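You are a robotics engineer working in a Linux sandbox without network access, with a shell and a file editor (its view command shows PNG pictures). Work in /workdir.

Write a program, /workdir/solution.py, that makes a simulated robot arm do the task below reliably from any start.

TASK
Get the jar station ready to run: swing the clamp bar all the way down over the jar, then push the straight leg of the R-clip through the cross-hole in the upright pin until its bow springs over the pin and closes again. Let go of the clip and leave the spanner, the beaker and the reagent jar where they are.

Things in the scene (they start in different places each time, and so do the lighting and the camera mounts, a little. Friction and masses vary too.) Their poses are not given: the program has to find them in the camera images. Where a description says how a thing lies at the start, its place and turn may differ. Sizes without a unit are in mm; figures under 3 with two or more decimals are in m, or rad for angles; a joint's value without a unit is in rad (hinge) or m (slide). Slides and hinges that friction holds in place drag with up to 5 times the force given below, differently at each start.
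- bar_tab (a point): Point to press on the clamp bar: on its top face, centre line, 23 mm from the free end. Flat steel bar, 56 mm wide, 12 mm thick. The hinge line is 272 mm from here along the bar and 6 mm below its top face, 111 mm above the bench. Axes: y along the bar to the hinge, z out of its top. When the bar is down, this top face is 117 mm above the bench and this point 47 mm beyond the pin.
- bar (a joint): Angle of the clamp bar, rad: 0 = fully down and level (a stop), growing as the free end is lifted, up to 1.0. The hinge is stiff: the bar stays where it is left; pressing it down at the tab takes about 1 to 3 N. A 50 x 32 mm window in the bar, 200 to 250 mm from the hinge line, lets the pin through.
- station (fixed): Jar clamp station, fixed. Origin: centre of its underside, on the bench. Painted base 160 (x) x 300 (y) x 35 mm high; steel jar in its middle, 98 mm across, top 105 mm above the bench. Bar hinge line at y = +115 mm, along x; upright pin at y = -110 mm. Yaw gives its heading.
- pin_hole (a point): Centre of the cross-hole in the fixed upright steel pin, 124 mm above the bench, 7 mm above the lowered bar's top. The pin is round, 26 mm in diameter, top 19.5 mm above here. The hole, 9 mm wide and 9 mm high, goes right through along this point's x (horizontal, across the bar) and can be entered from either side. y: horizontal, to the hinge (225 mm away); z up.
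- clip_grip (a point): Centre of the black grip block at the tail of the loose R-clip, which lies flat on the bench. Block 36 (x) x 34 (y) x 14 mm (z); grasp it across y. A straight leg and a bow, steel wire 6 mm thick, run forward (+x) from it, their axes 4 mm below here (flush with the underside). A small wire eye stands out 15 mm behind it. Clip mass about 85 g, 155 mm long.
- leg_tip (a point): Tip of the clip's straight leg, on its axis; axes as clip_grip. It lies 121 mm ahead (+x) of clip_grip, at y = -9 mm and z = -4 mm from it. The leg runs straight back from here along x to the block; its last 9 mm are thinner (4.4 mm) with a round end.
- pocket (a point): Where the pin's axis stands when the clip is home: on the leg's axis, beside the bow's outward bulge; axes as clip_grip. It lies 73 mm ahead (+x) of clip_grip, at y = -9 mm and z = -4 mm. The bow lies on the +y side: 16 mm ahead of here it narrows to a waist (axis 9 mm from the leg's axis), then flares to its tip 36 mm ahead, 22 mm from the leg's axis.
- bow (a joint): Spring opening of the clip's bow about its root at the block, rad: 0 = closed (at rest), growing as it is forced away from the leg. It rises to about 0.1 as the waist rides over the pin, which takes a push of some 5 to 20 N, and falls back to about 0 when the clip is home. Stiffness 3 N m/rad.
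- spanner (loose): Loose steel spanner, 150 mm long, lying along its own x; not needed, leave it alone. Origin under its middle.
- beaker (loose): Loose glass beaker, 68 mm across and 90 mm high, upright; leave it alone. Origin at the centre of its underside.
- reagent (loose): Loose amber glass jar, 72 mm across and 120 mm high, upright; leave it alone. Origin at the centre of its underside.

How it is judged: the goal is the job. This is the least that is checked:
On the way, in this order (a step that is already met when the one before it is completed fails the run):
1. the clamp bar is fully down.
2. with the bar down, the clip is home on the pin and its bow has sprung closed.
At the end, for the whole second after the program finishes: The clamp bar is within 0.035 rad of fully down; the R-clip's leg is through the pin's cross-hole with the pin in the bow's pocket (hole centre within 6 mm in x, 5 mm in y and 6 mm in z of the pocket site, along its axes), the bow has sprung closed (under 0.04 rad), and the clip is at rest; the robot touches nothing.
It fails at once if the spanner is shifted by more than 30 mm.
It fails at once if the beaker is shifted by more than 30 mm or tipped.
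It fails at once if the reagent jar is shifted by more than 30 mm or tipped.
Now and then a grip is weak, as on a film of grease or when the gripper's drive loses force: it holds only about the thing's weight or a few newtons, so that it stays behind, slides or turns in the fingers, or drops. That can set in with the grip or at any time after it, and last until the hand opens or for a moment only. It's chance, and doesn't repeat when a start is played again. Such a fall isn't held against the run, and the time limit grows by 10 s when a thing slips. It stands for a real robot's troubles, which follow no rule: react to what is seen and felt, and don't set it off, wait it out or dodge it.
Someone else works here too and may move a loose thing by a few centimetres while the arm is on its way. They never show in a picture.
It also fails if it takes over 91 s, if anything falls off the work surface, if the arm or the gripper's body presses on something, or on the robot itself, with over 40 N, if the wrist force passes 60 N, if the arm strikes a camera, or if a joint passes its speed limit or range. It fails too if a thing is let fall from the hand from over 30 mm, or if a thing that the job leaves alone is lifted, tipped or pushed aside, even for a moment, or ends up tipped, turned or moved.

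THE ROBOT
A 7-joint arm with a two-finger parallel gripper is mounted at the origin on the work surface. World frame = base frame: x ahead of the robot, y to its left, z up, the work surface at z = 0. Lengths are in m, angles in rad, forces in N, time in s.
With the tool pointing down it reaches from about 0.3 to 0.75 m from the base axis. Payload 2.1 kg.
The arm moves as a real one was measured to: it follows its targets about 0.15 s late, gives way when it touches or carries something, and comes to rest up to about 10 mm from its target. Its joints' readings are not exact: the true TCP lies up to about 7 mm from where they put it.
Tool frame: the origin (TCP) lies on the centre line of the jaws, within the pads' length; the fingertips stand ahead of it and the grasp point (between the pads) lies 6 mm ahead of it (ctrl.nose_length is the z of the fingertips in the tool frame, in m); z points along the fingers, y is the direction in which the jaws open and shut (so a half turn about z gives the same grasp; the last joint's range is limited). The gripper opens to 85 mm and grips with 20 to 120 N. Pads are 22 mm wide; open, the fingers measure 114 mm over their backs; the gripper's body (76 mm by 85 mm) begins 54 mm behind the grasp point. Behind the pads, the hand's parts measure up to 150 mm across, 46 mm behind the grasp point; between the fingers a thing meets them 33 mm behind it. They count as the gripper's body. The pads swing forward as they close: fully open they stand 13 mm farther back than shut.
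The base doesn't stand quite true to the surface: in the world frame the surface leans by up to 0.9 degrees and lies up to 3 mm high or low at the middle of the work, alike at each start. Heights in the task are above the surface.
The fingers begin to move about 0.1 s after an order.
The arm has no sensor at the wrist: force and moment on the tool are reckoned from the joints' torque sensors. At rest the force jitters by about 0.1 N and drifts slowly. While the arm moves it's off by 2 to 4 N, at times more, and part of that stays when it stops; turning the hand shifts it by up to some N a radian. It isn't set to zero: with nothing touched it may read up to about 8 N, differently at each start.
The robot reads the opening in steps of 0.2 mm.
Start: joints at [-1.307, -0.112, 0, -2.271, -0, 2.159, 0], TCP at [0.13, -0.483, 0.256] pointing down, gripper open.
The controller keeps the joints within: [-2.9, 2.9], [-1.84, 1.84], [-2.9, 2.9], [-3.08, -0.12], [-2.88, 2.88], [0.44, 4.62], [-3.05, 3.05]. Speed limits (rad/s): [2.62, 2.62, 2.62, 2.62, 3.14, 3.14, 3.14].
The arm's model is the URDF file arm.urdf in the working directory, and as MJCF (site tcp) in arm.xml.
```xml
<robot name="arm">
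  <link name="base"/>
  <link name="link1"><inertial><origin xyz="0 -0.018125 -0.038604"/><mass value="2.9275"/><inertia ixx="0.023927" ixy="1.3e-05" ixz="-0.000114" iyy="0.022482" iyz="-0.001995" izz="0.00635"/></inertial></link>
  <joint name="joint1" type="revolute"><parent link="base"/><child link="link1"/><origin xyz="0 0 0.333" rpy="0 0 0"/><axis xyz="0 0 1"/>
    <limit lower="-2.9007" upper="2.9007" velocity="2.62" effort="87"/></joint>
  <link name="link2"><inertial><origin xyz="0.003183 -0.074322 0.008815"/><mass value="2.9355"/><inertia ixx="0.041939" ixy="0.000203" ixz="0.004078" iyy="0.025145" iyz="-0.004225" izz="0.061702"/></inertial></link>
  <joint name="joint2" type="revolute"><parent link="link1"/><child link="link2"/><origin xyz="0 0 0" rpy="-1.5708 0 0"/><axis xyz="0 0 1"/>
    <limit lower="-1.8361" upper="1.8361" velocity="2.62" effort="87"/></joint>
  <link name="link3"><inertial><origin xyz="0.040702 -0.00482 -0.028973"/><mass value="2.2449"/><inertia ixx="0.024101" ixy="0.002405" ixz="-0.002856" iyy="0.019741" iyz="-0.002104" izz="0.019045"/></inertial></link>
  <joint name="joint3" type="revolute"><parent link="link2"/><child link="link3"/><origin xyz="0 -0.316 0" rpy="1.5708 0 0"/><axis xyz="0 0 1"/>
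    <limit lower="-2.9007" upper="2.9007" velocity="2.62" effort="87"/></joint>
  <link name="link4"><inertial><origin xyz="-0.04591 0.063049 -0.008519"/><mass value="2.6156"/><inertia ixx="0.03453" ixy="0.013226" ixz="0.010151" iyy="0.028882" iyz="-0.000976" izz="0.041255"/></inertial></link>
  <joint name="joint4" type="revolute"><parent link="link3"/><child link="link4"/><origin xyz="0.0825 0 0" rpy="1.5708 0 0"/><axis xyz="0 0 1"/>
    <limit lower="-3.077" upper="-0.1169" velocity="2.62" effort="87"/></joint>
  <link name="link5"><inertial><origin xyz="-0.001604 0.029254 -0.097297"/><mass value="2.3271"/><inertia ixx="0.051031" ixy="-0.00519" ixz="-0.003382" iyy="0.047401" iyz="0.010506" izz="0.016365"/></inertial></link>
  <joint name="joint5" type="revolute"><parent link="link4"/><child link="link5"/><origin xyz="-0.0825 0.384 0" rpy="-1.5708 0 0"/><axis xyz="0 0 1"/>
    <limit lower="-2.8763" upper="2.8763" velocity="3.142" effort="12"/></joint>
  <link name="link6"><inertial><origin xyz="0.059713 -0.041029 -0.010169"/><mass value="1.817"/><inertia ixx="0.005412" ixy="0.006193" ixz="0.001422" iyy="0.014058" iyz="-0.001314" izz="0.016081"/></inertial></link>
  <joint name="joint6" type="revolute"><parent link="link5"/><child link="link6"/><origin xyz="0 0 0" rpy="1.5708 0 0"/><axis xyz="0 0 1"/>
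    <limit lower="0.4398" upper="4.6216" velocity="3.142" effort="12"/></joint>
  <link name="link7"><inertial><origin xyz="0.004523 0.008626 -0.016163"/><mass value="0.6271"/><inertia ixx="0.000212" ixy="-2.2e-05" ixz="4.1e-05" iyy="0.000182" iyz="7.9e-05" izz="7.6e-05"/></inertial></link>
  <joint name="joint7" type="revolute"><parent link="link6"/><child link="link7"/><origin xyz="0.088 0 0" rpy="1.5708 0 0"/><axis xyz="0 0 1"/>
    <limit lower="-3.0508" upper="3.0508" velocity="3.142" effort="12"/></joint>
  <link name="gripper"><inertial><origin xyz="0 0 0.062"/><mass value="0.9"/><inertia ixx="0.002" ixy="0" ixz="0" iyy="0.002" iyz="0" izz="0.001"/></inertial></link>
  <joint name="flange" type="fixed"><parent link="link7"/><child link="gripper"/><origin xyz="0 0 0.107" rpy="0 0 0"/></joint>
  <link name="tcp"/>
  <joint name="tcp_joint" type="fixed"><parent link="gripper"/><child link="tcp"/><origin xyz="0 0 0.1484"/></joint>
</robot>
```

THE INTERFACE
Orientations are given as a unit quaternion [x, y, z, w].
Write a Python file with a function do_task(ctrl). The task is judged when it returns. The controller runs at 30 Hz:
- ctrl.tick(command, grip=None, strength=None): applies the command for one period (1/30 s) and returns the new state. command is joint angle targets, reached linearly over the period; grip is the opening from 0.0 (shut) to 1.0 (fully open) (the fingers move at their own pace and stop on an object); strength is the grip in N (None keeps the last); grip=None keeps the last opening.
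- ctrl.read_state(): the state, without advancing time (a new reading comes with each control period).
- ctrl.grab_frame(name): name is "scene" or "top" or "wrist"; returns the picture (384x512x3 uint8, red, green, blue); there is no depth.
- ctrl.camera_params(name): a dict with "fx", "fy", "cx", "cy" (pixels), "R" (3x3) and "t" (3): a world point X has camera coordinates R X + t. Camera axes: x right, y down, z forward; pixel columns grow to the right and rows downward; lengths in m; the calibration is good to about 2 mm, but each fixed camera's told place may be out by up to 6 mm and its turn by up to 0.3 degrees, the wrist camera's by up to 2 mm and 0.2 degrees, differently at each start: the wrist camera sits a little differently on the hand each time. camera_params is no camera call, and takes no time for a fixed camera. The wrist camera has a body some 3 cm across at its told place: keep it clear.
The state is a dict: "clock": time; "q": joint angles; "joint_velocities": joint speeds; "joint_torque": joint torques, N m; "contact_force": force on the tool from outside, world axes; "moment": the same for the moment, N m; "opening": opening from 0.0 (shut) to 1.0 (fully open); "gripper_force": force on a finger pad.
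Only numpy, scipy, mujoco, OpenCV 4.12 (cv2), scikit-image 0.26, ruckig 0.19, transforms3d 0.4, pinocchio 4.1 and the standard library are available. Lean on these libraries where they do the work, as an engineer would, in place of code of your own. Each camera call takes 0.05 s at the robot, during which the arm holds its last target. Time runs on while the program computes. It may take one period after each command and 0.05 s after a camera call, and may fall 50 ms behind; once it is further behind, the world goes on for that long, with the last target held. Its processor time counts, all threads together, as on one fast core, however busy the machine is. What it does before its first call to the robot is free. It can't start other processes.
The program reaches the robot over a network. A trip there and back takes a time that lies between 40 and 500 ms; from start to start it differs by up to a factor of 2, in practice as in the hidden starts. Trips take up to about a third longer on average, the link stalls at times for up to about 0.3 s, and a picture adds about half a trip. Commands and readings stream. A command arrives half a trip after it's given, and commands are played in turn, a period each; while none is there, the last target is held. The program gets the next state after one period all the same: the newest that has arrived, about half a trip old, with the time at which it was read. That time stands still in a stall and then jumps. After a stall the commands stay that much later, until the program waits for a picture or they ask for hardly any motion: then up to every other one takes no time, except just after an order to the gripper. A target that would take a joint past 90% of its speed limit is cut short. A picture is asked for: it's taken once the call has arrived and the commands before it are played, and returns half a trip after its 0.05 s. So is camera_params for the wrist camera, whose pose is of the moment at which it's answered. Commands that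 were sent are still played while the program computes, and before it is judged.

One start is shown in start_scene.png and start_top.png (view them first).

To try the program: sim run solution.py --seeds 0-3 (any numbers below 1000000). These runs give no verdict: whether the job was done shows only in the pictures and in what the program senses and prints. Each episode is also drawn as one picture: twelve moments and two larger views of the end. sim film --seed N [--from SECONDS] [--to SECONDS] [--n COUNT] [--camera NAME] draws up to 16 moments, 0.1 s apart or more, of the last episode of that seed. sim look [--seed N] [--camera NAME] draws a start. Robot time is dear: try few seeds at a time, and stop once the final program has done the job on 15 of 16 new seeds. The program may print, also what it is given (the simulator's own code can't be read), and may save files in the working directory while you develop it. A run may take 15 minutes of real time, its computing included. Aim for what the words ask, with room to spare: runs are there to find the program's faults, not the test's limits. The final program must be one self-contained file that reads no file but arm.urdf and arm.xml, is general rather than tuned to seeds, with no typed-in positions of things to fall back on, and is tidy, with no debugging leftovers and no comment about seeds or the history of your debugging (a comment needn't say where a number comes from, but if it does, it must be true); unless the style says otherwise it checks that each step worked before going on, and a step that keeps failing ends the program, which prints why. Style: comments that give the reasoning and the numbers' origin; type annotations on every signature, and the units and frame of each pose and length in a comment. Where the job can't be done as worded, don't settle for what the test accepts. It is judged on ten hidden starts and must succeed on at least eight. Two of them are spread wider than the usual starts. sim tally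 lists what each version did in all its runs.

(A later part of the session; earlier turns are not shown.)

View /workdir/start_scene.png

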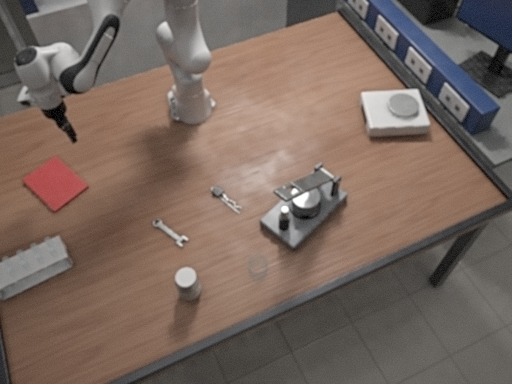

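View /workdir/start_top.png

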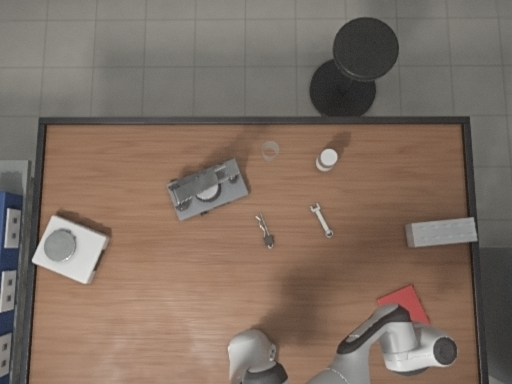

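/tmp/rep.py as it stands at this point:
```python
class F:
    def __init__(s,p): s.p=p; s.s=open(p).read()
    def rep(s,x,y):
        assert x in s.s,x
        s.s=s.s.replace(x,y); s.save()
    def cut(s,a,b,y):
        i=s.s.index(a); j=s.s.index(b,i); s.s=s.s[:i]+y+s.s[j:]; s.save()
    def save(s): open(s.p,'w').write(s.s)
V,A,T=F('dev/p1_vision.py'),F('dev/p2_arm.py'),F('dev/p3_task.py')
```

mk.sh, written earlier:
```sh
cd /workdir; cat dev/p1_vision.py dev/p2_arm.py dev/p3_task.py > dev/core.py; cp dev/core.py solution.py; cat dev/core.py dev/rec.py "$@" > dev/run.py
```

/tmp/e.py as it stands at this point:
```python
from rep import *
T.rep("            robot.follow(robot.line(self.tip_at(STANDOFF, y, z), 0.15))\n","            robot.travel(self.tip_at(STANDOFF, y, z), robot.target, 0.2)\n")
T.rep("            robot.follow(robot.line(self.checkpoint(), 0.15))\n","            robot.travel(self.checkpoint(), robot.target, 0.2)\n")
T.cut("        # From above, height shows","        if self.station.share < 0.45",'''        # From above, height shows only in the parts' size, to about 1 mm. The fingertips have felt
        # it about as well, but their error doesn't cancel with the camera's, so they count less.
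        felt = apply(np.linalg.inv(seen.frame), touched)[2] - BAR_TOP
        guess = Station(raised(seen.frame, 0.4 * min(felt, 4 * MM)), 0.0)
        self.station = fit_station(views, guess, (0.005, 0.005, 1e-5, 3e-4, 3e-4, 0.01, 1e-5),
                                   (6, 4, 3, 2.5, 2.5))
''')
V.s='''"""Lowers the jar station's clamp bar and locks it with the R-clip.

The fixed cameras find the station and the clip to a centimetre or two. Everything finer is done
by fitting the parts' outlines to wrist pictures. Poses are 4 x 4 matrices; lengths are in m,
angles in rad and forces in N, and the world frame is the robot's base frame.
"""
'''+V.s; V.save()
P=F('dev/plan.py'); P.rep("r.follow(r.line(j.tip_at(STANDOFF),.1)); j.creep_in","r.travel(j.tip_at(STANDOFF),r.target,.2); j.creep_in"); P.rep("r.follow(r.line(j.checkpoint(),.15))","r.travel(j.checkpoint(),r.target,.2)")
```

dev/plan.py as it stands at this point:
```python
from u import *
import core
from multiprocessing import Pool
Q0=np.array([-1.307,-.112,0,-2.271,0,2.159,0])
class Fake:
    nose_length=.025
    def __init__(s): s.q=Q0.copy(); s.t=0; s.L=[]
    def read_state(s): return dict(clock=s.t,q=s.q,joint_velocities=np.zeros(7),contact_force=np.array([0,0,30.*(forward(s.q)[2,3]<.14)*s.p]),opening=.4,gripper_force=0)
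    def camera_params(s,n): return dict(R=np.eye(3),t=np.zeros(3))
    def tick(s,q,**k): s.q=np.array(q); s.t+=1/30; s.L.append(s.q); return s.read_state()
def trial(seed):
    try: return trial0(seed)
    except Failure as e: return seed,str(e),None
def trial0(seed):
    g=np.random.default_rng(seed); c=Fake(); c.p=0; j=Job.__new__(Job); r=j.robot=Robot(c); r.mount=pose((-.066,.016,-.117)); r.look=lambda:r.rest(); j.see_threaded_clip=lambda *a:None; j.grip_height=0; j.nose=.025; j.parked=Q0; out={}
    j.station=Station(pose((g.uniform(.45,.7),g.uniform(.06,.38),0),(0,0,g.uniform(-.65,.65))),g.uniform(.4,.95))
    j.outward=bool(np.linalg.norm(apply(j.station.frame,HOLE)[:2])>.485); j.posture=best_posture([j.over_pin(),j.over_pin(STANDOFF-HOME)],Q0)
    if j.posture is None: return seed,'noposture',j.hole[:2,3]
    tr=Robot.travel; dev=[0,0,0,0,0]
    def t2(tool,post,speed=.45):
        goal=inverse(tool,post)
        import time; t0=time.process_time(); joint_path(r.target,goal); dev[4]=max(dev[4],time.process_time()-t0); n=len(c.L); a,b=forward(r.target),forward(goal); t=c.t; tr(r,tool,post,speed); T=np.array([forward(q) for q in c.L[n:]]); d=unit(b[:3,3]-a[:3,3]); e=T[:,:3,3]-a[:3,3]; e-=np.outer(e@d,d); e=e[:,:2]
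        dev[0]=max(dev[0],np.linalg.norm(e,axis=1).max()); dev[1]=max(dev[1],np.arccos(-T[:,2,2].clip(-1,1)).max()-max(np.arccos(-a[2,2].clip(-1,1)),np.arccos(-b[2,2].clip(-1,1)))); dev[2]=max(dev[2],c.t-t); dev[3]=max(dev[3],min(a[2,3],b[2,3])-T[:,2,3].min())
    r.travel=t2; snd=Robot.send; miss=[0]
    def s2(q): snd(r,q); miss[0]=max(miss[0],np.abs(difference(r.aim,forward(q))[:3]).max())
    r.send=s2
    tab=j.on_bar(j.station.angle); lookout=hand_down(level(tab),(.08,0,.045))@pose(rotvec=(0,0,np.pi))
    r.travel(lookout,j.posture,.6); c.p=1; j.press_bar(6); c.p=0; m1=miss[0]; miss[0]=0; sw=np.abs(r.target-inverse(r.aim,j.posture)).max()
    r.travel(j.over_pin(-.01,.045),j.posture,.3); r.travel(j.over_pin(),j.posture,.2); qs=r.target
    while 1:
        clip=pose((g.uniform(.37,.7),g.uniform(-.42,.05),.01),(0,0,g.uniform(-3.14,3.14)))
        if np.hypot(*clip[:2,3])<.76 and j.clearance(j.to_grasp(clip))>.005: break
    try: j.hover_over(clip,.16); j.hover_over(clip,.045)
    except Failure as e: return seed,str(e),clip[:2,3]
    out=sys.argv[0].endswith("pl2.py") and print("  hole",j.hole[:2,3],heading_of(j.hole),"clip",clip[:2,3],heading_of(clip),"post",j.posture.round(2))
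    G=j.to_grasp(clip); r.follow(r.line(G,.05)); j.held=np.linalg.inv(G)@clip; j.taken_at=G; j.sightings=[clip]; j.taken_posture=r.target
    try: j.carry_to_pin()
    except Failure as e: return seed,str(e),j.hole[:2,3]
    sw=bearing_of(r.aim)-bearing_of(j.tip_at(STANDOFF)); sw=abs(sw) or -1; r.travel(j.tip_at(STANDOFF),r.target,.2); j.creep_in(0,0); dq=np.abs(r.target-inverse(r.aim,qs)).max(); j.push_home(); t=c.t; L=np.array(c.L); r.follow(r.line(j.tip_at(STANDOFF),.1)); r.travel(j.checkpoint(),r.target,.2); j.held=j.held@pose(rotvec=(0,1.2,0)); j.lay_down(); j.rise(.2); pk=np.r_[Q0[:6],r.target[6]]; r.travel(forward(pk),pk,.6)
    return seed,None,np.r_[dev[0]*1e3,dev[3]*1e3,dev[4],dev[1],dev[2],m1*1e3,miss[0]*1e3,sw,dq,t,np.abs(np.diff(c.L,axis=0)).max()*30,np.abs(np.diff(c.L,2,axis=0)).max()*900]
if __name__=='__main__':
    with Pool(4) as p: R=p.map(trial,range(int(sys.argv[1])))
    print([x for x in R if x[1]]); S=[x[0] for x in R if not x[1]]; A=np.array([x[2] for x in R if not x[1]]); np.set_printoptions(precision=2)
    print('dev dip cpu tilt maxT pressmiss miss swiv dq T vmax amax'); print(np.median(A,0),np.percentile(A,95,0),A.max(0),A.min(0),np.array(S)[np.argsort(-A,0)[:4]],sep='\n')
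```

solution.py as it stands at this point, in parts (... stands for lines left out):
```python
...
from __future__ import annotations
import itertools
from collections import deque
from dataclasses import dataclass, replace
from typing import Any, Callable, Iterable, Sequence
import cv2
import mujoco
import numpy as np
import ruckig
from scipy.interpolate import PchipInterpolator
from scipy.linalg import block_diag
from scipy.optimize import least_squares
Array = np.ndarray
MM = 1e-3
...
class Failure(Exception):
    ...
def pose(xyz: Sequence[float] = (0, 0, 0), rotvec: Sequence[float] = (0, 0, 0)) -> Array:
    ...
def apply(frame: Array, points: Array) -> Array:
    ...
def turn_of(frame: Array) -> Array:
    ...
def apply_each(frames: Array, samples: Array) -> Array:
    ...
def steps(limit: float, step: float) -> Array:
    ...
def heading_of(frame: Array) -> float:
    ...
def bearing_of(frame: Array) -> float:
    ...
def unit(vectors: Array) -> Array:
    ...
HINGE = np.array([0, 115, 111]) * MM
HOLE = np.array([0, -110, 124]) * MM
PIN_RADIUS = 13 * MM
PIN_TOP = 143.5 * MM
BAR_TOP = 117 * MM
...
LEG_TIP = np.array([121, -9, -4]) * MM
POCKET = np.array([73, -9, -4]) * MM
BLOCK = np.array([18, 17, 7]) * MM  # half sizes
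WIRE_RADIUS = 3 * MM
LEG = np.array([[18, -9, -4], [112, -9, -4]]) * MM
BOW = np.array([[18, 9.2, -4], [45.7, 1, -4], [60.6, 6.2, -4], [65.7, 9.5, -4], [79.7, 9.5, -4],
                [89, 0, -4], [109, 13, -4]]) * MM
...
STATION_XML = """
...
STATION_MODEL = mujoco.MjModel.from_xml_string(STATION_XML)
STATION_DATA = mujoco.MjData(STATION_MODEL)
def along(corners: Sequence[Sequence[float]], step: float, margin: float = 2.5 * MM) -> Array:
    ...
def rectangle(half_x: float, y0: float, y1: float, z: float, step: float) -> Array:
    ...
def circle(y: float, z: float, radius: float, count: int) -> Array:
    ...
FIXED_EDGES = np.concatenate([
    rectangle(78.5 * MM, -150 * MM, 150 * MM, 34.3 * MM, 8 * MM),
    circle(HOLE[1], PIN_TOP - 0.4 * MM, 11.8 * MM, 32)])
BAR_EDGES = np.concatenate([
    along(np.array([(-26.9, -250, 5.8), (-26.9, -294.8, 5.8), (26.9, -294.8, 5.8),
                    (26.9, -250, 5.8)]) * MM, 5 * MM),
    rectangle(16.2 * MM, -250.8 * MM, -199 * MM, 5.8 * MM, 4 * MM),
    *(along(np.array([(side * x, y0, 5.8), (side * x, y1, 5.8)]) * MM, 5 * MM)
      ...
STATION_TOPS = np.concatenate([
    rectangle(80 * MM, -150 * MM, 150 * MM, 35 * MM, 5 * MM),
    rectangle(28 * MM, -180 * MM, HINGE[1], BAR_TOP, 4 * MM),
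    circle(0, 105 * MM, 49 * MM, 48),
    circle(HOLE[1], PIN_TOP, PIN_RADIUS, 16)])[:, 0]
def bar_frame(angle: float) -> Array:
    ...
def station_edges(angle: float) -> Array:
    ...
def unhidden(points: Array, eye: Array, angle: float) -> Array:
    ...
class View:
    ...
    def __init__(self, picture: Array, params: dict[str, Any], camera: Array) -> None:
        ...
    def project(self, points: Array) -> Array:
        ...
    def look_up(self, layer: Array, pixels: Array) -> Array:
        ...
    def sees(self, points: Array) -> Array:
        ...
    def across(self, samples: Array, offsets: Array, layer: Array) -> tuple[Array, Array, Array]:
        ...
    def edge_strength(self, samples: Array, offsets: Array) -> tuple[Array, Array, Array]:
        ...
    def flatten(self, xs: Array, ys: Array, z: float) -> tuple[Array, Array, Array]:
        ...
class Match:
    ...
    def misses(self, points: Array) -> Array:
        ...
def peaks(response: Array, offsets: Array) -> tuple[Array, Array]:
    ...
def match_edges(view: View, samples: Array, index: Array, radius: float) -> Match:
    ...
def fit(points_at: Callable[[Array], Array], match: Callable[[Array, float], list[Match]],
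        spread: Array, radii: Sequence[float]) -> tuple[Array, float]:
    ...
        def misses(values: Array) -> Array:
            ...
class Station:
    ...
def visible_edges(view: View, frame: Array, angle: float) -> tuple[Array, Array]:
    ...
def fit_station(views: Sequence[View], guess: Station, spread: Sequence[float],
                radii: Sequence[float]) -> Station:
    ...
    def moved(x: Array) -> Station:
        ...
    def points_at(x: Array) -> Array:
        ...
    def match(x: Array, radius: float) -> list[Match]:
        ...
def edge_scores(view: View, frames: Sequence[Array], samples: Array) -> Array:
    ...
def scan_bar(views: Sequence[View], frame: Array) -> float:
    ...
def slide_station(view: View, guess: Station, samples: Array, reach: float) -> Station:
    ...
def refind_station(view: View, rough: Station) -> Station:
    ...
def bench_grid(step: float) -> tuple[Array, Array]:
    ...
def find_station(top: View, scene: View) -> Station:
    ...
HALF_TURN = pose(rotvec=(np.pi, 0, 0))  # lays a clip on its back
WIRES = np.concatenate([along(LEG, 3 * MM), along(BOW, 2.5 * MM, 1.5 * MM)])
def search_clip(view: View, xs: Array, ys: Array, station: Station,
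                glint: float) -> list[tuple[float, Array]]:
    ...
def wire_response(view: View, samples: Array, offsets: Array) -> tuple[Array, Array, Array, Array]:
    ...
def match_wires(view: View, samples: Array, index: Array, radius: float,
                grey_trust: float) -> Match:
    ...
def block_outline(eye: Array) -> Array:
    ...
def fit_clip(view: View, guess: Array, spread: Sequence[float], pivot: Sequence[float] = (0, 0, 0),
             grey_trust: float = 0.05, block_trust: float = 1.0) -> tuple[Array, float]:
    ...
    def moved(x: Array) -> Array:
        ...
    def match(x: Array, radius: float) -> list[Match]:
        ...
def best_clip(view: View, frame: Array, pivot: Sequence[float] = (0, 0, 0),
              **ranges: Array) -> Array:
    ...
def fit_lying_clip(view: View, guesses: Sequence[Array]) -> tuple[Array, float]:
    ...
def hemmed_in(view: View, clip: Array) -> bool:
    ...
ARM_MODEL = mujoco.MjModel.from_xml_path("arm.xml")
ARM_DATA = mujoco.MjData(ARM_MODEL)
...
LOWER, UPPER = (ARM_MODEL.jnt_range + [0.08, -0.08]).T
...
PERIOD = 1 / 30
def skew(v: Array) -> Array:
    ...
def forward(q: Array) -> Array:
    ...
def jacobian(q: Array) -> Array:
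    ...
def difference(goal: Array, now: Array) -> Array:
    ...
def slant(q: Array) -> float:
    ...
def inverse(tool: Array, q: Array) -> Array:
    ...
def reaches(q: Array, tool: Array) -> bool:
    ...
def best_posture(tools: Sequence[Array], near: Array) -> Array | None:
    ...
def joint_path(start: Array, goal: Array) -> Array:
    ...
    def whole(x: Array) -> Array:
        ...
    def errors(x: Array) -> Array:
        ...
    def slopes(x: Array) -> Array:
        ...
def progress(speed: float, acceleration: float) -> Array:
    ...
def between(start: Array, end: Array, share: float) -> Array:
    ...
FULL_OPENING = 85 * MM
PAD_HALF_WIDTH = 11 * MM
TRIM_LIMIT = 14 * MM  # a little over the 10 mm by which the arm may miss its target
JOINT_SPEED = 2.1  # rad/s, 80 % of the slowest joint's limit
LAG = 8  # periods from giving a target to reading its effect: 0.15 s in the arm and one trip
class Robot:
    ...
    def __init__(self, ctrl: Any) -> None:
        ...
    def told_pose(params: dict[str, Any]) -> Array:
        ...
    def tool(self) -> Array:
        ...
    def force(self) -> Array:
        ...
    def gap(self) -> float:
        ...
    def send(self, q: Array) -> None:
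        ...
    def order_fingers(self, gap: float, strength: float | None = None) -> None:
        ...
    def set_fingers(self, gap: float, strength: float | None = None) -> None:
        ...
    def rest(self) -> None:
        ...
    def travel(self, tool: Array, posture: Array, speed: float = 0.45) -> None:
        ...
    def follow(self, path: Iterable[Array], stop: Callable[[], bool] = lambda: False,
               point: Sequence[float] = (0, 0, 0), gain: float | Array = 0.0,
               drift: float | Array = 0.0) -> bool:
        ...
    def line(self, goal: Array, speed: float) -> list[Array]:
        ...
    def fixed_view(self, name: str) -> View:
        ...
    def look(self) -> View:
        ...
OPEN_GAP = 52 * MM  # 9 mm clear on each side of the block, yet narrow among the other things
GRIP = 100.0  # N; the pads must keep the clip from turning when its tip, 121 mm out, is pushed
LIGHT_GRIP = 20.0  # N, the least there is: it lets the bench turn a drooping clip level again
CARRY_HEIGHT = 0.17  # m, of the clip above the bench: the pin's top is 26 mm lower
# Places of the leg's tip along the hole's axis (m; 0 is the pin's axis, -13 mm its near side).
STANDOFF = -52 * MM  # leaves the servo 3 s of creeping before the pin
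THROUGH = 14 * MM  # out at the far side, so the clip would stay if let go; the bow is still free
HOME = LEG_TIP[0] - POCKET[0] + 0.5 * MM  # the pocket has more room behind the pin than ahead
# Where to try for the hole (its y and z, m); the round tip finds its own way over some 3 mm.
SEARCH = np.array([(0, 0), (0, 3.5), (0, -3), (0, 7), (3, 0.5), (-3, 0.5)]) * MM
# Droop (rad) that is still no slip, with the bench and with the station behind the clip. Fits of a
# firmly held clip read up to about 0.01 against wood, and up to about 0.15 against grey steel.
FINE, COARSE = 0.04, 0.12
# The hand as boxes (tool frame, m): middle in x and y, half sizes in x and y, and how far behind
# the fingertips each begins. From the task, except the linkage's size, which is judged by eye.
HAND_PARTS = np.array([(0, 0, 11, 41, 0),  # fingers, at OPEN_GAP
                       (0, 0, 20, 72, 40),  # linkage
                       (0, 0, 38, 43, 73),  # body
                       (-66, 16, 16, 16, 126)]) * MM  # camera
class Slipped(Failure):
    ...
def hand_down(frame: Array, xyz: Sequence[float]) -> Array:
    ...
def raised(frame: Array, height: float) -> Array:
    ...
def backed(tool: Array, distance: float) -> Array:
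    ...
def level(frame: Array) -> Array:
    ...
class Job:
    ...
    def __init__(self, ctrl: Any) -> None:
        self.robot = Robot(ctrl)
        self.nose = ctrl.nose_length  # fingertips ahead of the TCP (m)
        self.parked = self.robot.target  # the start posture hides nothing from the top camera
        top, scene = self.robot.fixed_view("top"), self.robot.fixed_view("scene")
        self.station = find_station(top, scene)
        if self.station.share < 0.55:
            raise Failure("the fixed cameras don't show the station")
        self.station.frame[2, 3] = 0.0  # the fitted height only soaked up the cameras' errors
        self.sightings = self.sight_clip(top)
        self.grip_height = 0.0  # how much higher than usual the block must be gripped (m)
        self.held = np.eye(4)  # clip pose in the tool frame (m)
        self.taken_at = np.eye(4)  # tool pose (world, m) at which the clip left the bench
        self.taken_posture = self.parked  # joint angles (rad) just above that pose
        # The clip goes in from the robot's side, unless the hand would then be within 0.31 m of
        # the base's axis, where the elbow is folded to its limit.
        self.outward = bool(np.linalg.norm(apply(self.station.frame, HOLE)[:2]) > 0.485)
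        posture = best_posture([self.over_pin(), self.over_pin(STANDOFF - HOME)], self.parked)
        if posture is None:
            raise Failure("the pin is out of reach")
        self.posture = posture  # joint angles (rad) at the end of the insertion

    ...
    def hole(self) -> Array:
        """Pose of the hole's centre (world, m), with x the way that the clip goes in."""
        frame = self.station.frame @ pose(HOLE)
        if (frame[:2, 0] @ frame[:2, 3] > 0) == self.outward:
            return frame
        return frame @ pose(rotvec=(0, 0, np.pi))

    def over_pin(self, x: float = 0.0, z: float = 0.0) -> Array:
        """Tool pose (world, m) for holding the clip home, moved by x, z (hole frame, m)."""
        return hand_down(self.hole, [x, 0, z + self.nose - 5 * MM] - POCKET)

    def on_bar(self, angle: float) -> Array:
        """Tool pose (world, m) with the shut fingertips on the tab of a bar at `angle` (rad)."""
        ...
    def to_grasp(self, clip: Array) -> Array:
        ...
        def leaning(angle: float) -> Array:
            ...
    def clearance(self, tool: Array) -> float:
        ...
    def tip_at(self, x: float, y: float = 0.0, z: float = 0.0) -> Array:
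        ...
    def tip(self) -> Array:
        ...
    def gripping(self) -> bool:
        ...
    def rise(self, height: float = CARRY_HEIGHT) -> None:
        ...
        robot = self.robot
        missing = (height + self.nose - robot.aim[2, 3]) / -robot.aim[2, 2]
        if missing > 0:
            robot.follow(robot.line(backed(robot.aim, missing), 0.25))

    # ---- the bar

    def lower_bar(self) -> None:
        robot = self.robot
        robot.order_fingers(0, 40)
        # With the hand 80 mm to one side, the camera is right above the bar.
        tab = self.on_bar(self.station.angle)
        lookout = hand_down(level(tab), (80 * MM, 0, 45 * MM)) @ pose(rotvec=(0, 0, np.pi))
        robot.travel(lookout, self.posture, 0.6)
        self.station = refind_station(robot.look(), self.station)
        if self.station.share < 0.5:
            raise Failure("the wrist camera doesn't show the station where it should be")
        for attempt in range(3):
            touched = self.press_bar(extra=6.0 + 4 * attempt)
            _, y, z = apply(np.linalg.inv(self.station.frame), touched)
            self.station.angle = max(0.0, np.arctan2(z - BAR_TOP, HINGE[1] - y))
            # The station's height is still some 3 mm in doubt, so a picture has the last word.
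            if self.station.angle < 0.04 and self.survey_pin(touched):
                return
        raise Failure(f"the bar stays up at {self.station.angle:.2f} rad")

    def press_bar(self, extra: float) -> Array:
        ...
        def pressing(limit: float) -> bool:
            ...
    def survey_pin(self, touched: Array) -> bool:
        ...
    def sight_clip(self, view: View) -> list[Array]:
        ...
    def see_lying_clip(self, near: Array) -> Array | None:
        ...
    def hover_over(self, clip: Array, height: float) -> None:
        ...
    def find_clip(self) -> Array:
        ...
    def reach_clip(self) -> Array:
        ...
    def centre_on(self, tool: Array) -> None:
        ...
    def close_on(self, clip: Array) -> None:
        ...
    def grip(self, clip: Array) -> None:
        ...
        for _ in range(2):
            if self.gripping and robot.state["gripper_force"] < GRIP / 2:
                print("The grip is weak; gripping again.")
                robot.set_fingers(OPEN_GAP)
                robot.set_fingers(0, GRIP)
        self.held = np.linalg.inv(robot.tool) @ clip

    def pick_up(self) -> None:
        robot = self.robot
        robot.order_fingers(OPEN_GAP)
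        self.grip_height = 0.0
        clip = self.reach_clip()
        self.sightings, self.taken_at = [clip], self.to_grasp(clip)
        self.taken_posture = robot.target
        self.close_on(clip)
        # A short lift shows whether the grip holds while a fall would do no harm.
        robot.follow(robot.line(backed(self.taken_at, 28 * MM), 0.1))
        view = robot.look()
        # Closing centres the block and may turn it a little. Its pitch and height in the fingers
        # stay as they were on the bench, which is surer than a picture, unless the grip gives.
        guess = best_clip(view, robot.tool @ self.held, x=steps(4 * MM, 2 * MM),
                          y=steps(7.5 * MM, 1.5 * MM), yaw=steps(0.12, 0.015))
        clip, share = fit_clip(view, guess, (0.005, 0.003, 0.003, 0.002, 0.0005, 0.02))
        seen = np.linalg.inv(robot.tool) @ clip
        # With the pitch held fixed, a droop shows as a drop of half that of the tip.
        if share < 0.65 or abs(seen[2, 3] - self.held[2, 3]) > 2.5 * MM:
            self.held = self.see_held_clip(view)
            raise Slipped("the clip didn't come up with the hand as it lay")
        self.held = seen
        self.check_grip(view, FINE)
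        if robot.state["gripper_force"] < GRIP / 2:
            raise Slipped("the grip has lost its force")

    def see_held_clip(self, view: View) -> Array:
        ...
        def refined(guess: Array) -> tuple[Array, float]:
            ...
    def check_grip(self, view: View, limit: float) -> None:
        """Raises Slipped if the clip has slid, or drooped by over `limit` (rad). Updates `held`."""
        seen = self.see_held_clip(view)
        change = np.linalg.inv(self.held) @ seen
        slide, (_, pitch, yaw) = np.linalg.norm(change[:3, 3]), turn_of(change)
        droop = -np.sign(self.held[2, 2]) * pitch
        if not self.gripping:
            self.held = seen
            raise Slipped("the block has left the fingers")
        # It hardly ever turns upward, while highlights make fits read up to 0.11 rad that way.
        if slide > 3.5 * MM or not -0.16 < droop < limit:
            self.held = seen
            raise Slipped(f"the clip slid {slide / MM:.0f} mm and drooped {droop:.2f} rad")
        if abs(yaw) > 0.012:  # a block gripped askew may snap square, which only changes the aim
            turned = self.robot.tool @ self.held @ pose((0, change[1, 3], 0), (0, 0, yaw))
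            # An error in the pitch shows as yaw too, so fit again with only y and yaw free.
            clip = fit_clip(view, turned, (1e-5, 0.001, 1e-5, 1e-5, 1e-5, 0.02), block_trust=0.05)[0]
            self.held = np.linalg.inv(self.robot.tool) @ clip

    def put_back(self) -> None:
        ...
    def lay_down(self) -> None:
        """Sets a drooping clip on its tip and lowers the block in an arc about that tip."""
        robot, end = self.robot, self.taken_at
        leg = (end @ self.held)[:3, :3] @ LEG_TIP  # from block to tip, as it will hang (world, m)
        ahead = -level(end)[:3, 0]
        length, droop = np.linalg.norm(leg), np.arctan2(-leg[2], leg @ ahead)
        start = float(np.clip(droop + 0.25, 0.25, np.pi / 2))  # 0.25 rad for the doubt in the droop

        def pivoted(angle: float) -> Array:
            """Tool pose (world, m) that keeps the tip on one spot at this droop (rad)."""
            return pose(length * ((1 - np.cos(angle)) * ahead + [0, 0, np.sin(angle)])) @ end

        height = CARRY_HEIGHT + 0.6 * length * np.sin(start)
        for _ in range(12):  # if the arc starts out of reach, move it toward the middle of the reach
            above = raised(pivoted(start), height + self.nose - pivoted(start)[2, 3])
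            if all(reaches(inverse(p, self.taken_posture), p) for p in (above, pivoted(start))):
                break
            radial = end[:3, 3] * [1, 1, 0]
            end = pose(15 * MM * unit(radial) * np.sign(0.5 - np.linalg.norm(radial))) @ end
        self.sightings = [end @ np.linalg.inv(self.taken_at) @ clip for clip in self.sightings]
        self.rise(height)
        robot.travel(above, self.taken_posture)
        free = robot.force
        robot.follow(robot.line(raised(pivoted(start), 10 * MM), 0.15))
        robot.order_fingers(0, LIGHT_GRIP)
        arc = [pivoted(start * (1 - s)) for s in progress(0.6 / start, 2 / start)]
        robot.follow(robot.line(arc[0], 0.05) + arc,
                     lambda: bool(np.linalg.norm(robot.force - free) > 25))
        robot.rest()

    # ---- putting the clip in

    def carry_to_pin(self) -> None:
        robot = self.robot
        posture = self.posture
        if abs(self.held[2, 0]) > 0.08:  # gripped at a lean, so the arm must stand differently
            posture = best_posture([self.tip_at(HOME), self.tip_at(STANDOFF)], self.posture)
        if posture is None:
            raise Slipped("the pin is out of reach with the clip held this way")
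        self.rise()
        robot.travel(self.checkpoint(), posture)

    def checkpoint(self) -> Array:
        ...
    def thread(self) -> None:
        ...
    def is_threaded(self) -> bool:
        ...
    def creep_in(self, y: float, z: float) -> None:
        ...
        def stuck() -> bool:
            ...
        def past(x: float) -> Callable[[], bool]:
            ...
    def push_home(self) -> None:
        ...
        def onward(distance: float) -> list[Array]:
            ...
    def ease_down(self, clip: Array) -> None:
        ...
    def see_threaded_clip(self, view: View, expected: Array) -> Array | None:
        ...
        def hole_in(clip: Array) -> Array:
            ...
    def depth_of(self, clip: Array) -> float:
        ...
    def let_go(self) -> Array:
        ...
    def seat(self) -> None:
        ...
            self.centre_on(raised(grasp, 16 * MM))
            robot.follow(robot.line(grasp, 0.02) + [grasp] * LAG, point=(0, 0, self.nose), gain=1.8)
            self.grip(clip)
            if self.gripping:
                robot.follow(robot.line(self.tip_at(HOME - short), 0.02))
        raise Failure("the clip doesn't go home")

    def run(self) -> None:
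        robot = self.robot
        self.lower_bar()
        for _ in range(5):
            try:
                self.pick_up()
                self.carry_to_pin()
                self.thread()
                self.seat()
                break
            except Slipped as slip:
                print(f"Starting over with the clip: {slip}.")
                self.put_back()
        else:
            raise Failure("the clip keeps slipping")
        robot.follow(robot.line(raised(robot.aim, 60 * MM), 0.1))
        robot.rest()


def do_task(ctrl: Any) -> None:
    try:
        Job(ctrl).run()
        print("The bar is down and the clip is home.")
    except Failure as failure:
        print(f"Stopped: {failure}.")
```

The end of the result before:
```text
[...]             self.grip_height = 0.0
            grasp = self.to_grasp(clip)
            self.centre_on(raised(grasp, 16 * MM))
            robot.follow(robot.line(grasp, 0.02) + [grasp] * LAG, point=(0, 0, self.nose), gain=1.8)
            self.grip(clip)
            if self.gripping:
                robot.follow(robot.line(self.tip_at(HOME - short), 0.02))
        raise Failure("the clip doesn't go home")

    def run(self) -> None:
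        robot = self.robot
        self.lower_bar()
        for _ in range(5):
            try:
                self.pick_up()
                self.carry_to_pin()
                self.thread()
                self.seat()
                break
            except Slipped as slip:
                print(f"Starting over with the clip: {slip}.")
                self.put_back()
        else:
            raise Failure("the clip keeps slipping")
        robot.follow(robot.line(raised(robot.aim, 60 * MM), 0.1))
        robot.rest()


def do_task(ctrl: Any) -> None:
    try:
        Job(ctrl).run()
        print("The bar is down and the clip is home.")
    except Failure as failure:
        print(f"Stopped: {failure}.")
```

```bash
cd /workdir && cat > /tmp/e.py <<'E'
from rep import *
T.cut("        self.outward = bool(","        posture = best_posture([self.over_pin()",'''        hole = self.station.frame @ pose(HOLE)
        self.outward = bool(np.linalg.norm(hole[:2, 3]) > 0.485)
        # The turn about z (rad) from the station's x to the way that the clip goes in.
        self.entry = 0.0 if (hole[:2, 0] @ hole[:2, 3] > 0) == self.outward else np.pi
''')
T.cut("        frame = self.station.frame @ pose(HOLE)\n        if (frame","    def over_pin","        return self.station.frame @ pose(HOLE, (0, 0, self.entry))\n\n")
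T.rep('''            clip = fit_clip(view, turned, (1e-5, 0.001, 1e-5, 1e-5, 1e-5, 0.02), block_trust=0.05)[0]
''','''            clip, _ = fit_clip(view, turned, (1e-5, 0.001, 1e-5, 1e-5, 1e-5, 0.02),
                               block_trust=0.05)
''')
T.rep("        for _ in range(12):  # if the arc starts out of reach, move it toward the middle of the reach\n","        # If the arc starts out of reach, move it toward the middle of the reach, 0.5 m out.\n        for _ in range(12):\n")
T.rep("    def lower_bar(self) -> None:\n",'    def lower_bar(self) -> None:\n        """Presses the bar down, harder each time, until touch and picture agree that it is."""\n')
T.rep("    def pick_up(self) -> None:\n",'    def pick_up(self) -> None:\n        """Grips the clip, lifts it a little and measures how it sits in the fingers."""\n')
T.rep("    def carry_to_pin(self) -> None:\n",'    def carry_to_pin(self) -> None:\n        """Takes the held clip over everything to the checkpoint."""\n')
T.rep("    def run(self) -> None:\n",'    def run(self) -> None:\n        """Does the job, starting over with the clip after a slip. Raises Failure if it can\'t."""\n')
T.rep("def do_task(ctrl: Any) -> None:\n",'def do_task(ctrl: Any) -> None:\n    """Gets the jar station ready to run, or prints why not."""\n')
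T.rep("# Droop (rad) that is still no slip, with the bench and with the station behind the clip. Fits of a\n# firmly held clip read up to about 0.01 against wood, and up to about 0.15 against grey steel.",
"# Droop (rad) that is still no slip, with the bench and with the station behind the clip. Fits of a\n# firmly held clip read up to about 0.01 against wood, but at times 0.1 or more against grey.")
P=F('dev/plan.py'); P.rep("j.posture=best_posture(","j.entry=0 if j.outward else np.pi; j.posture=best_posture(")
P.rep("g.uniform(.45,.7),g.uniform(.06,.38),0),(0,0,g.uniform(-.65,.65))),g.uniform(.4,.95)","g.uniform(.42,.75),g.uniform(.04,.42),0),(0,0,g.uniform(-.8,.8))),g.uniform(.3,1.)")
P.rep("except Failure as e: return seed,str(e),None","except Failure as e: return seed,str(e),LAST"); P.rep("    if j.posture is None","    global LAST; LAST=(round(np.hypot(*j.hole[:2,3]),2),round(j.station.angle,2))\n    if j.posture is None")
E
PYTHONPATH=/tmp python /tmp/e.py; sh dev/mk.sh; export OMP_NUM_THREADS=1; python dev/plan.py 200
```

```text
[(82, "the hand can't reach [0.66 0.38 0.41]", (np.float64(0.75), 0.99)), (129, 'the clip is out of reach', array([ 0.6261, -0.0475])), (179, "the hand can't reach [0.75 0.25 0.29]", (np.float64(0.86), 0.39))]
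dev dip cpu tilt maxT pressmiss miss swiv dq T vmax amax
[15.74  0.03  0.06  0.    2.23  0.02  0.02  0.18  0.14 26.73  1.78  5.49]
[103.75   2.17   0.14   0.02   3.41  44.83   0.02   0.27   0.24  30.05   1.87  21.96]
[249.79   7.74   0.2    0.06   3.63 156.92   0.02   0.3    0.28  31.5    2.1  118.72]
[ 8.25  0.    0.02  0.    1.43  0.02  0.02  0.12  0.07 23.13  1.34  4.21]
[[150 112  91  88 132 174 195  30 139 132 193 174]
 [ 88  92 177  24  21   4   7 152  18 116 119 119]
 [ 71  61  92  48 107 119 135 113  39 163 174   4]
 [ 24  24  94 132  40 197  20  70  43 107 132 197]]
```

```bash
cd /workdir && cat > dev/pl5.py <<'E'
from plan import *
for r in (.66,.70,.73,.76,.79):
  row=[]
  for ang in (.5,.75,.9,1.):
    w=0
    for dy in (-.6,0,.6):
        j=Job.__new__(Job); j.nose=.025; j.outward=True; j.entry=0; F=pose((r,0,0),(0,0,dy))@pose((0,.11,0)); j.station=Station(F,ang); j.posture=best_posture([j.over_pin(),j.over_pin(STANDOFF-HOME)],Q0)
        look=hand_down(level(j.on_bar(ang)),(.08,0,.045))@pose(rotvec=(0,0,np.pi))
        w=max(w,*[np.abs(difference(t,forward(inverse(t,j.posture)))[:3]).max() for t in [j.on_bar(a) for a in np.linspace(0,ang+.15,6)]]); l=reaches(inverse(look,j.posture),look)
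    row.append((round(w*1e3),l))
  print(r,row)
E
OMP_NUM_THREADS=1 python dev/pl5.py
```

```text
0.66 [(0, True), (0, True), (0, True), (0, True)]
0.7 [(0, True), (0, True), (0, True), (0, True)]
0.73 [(0, True), (0, True), (0, True), (0, True)]
0.76 [(0, True), (0, True), (0, True), (10, True)]
0.79 [(50, True), (24, True), (28, True), (231, True)]
```

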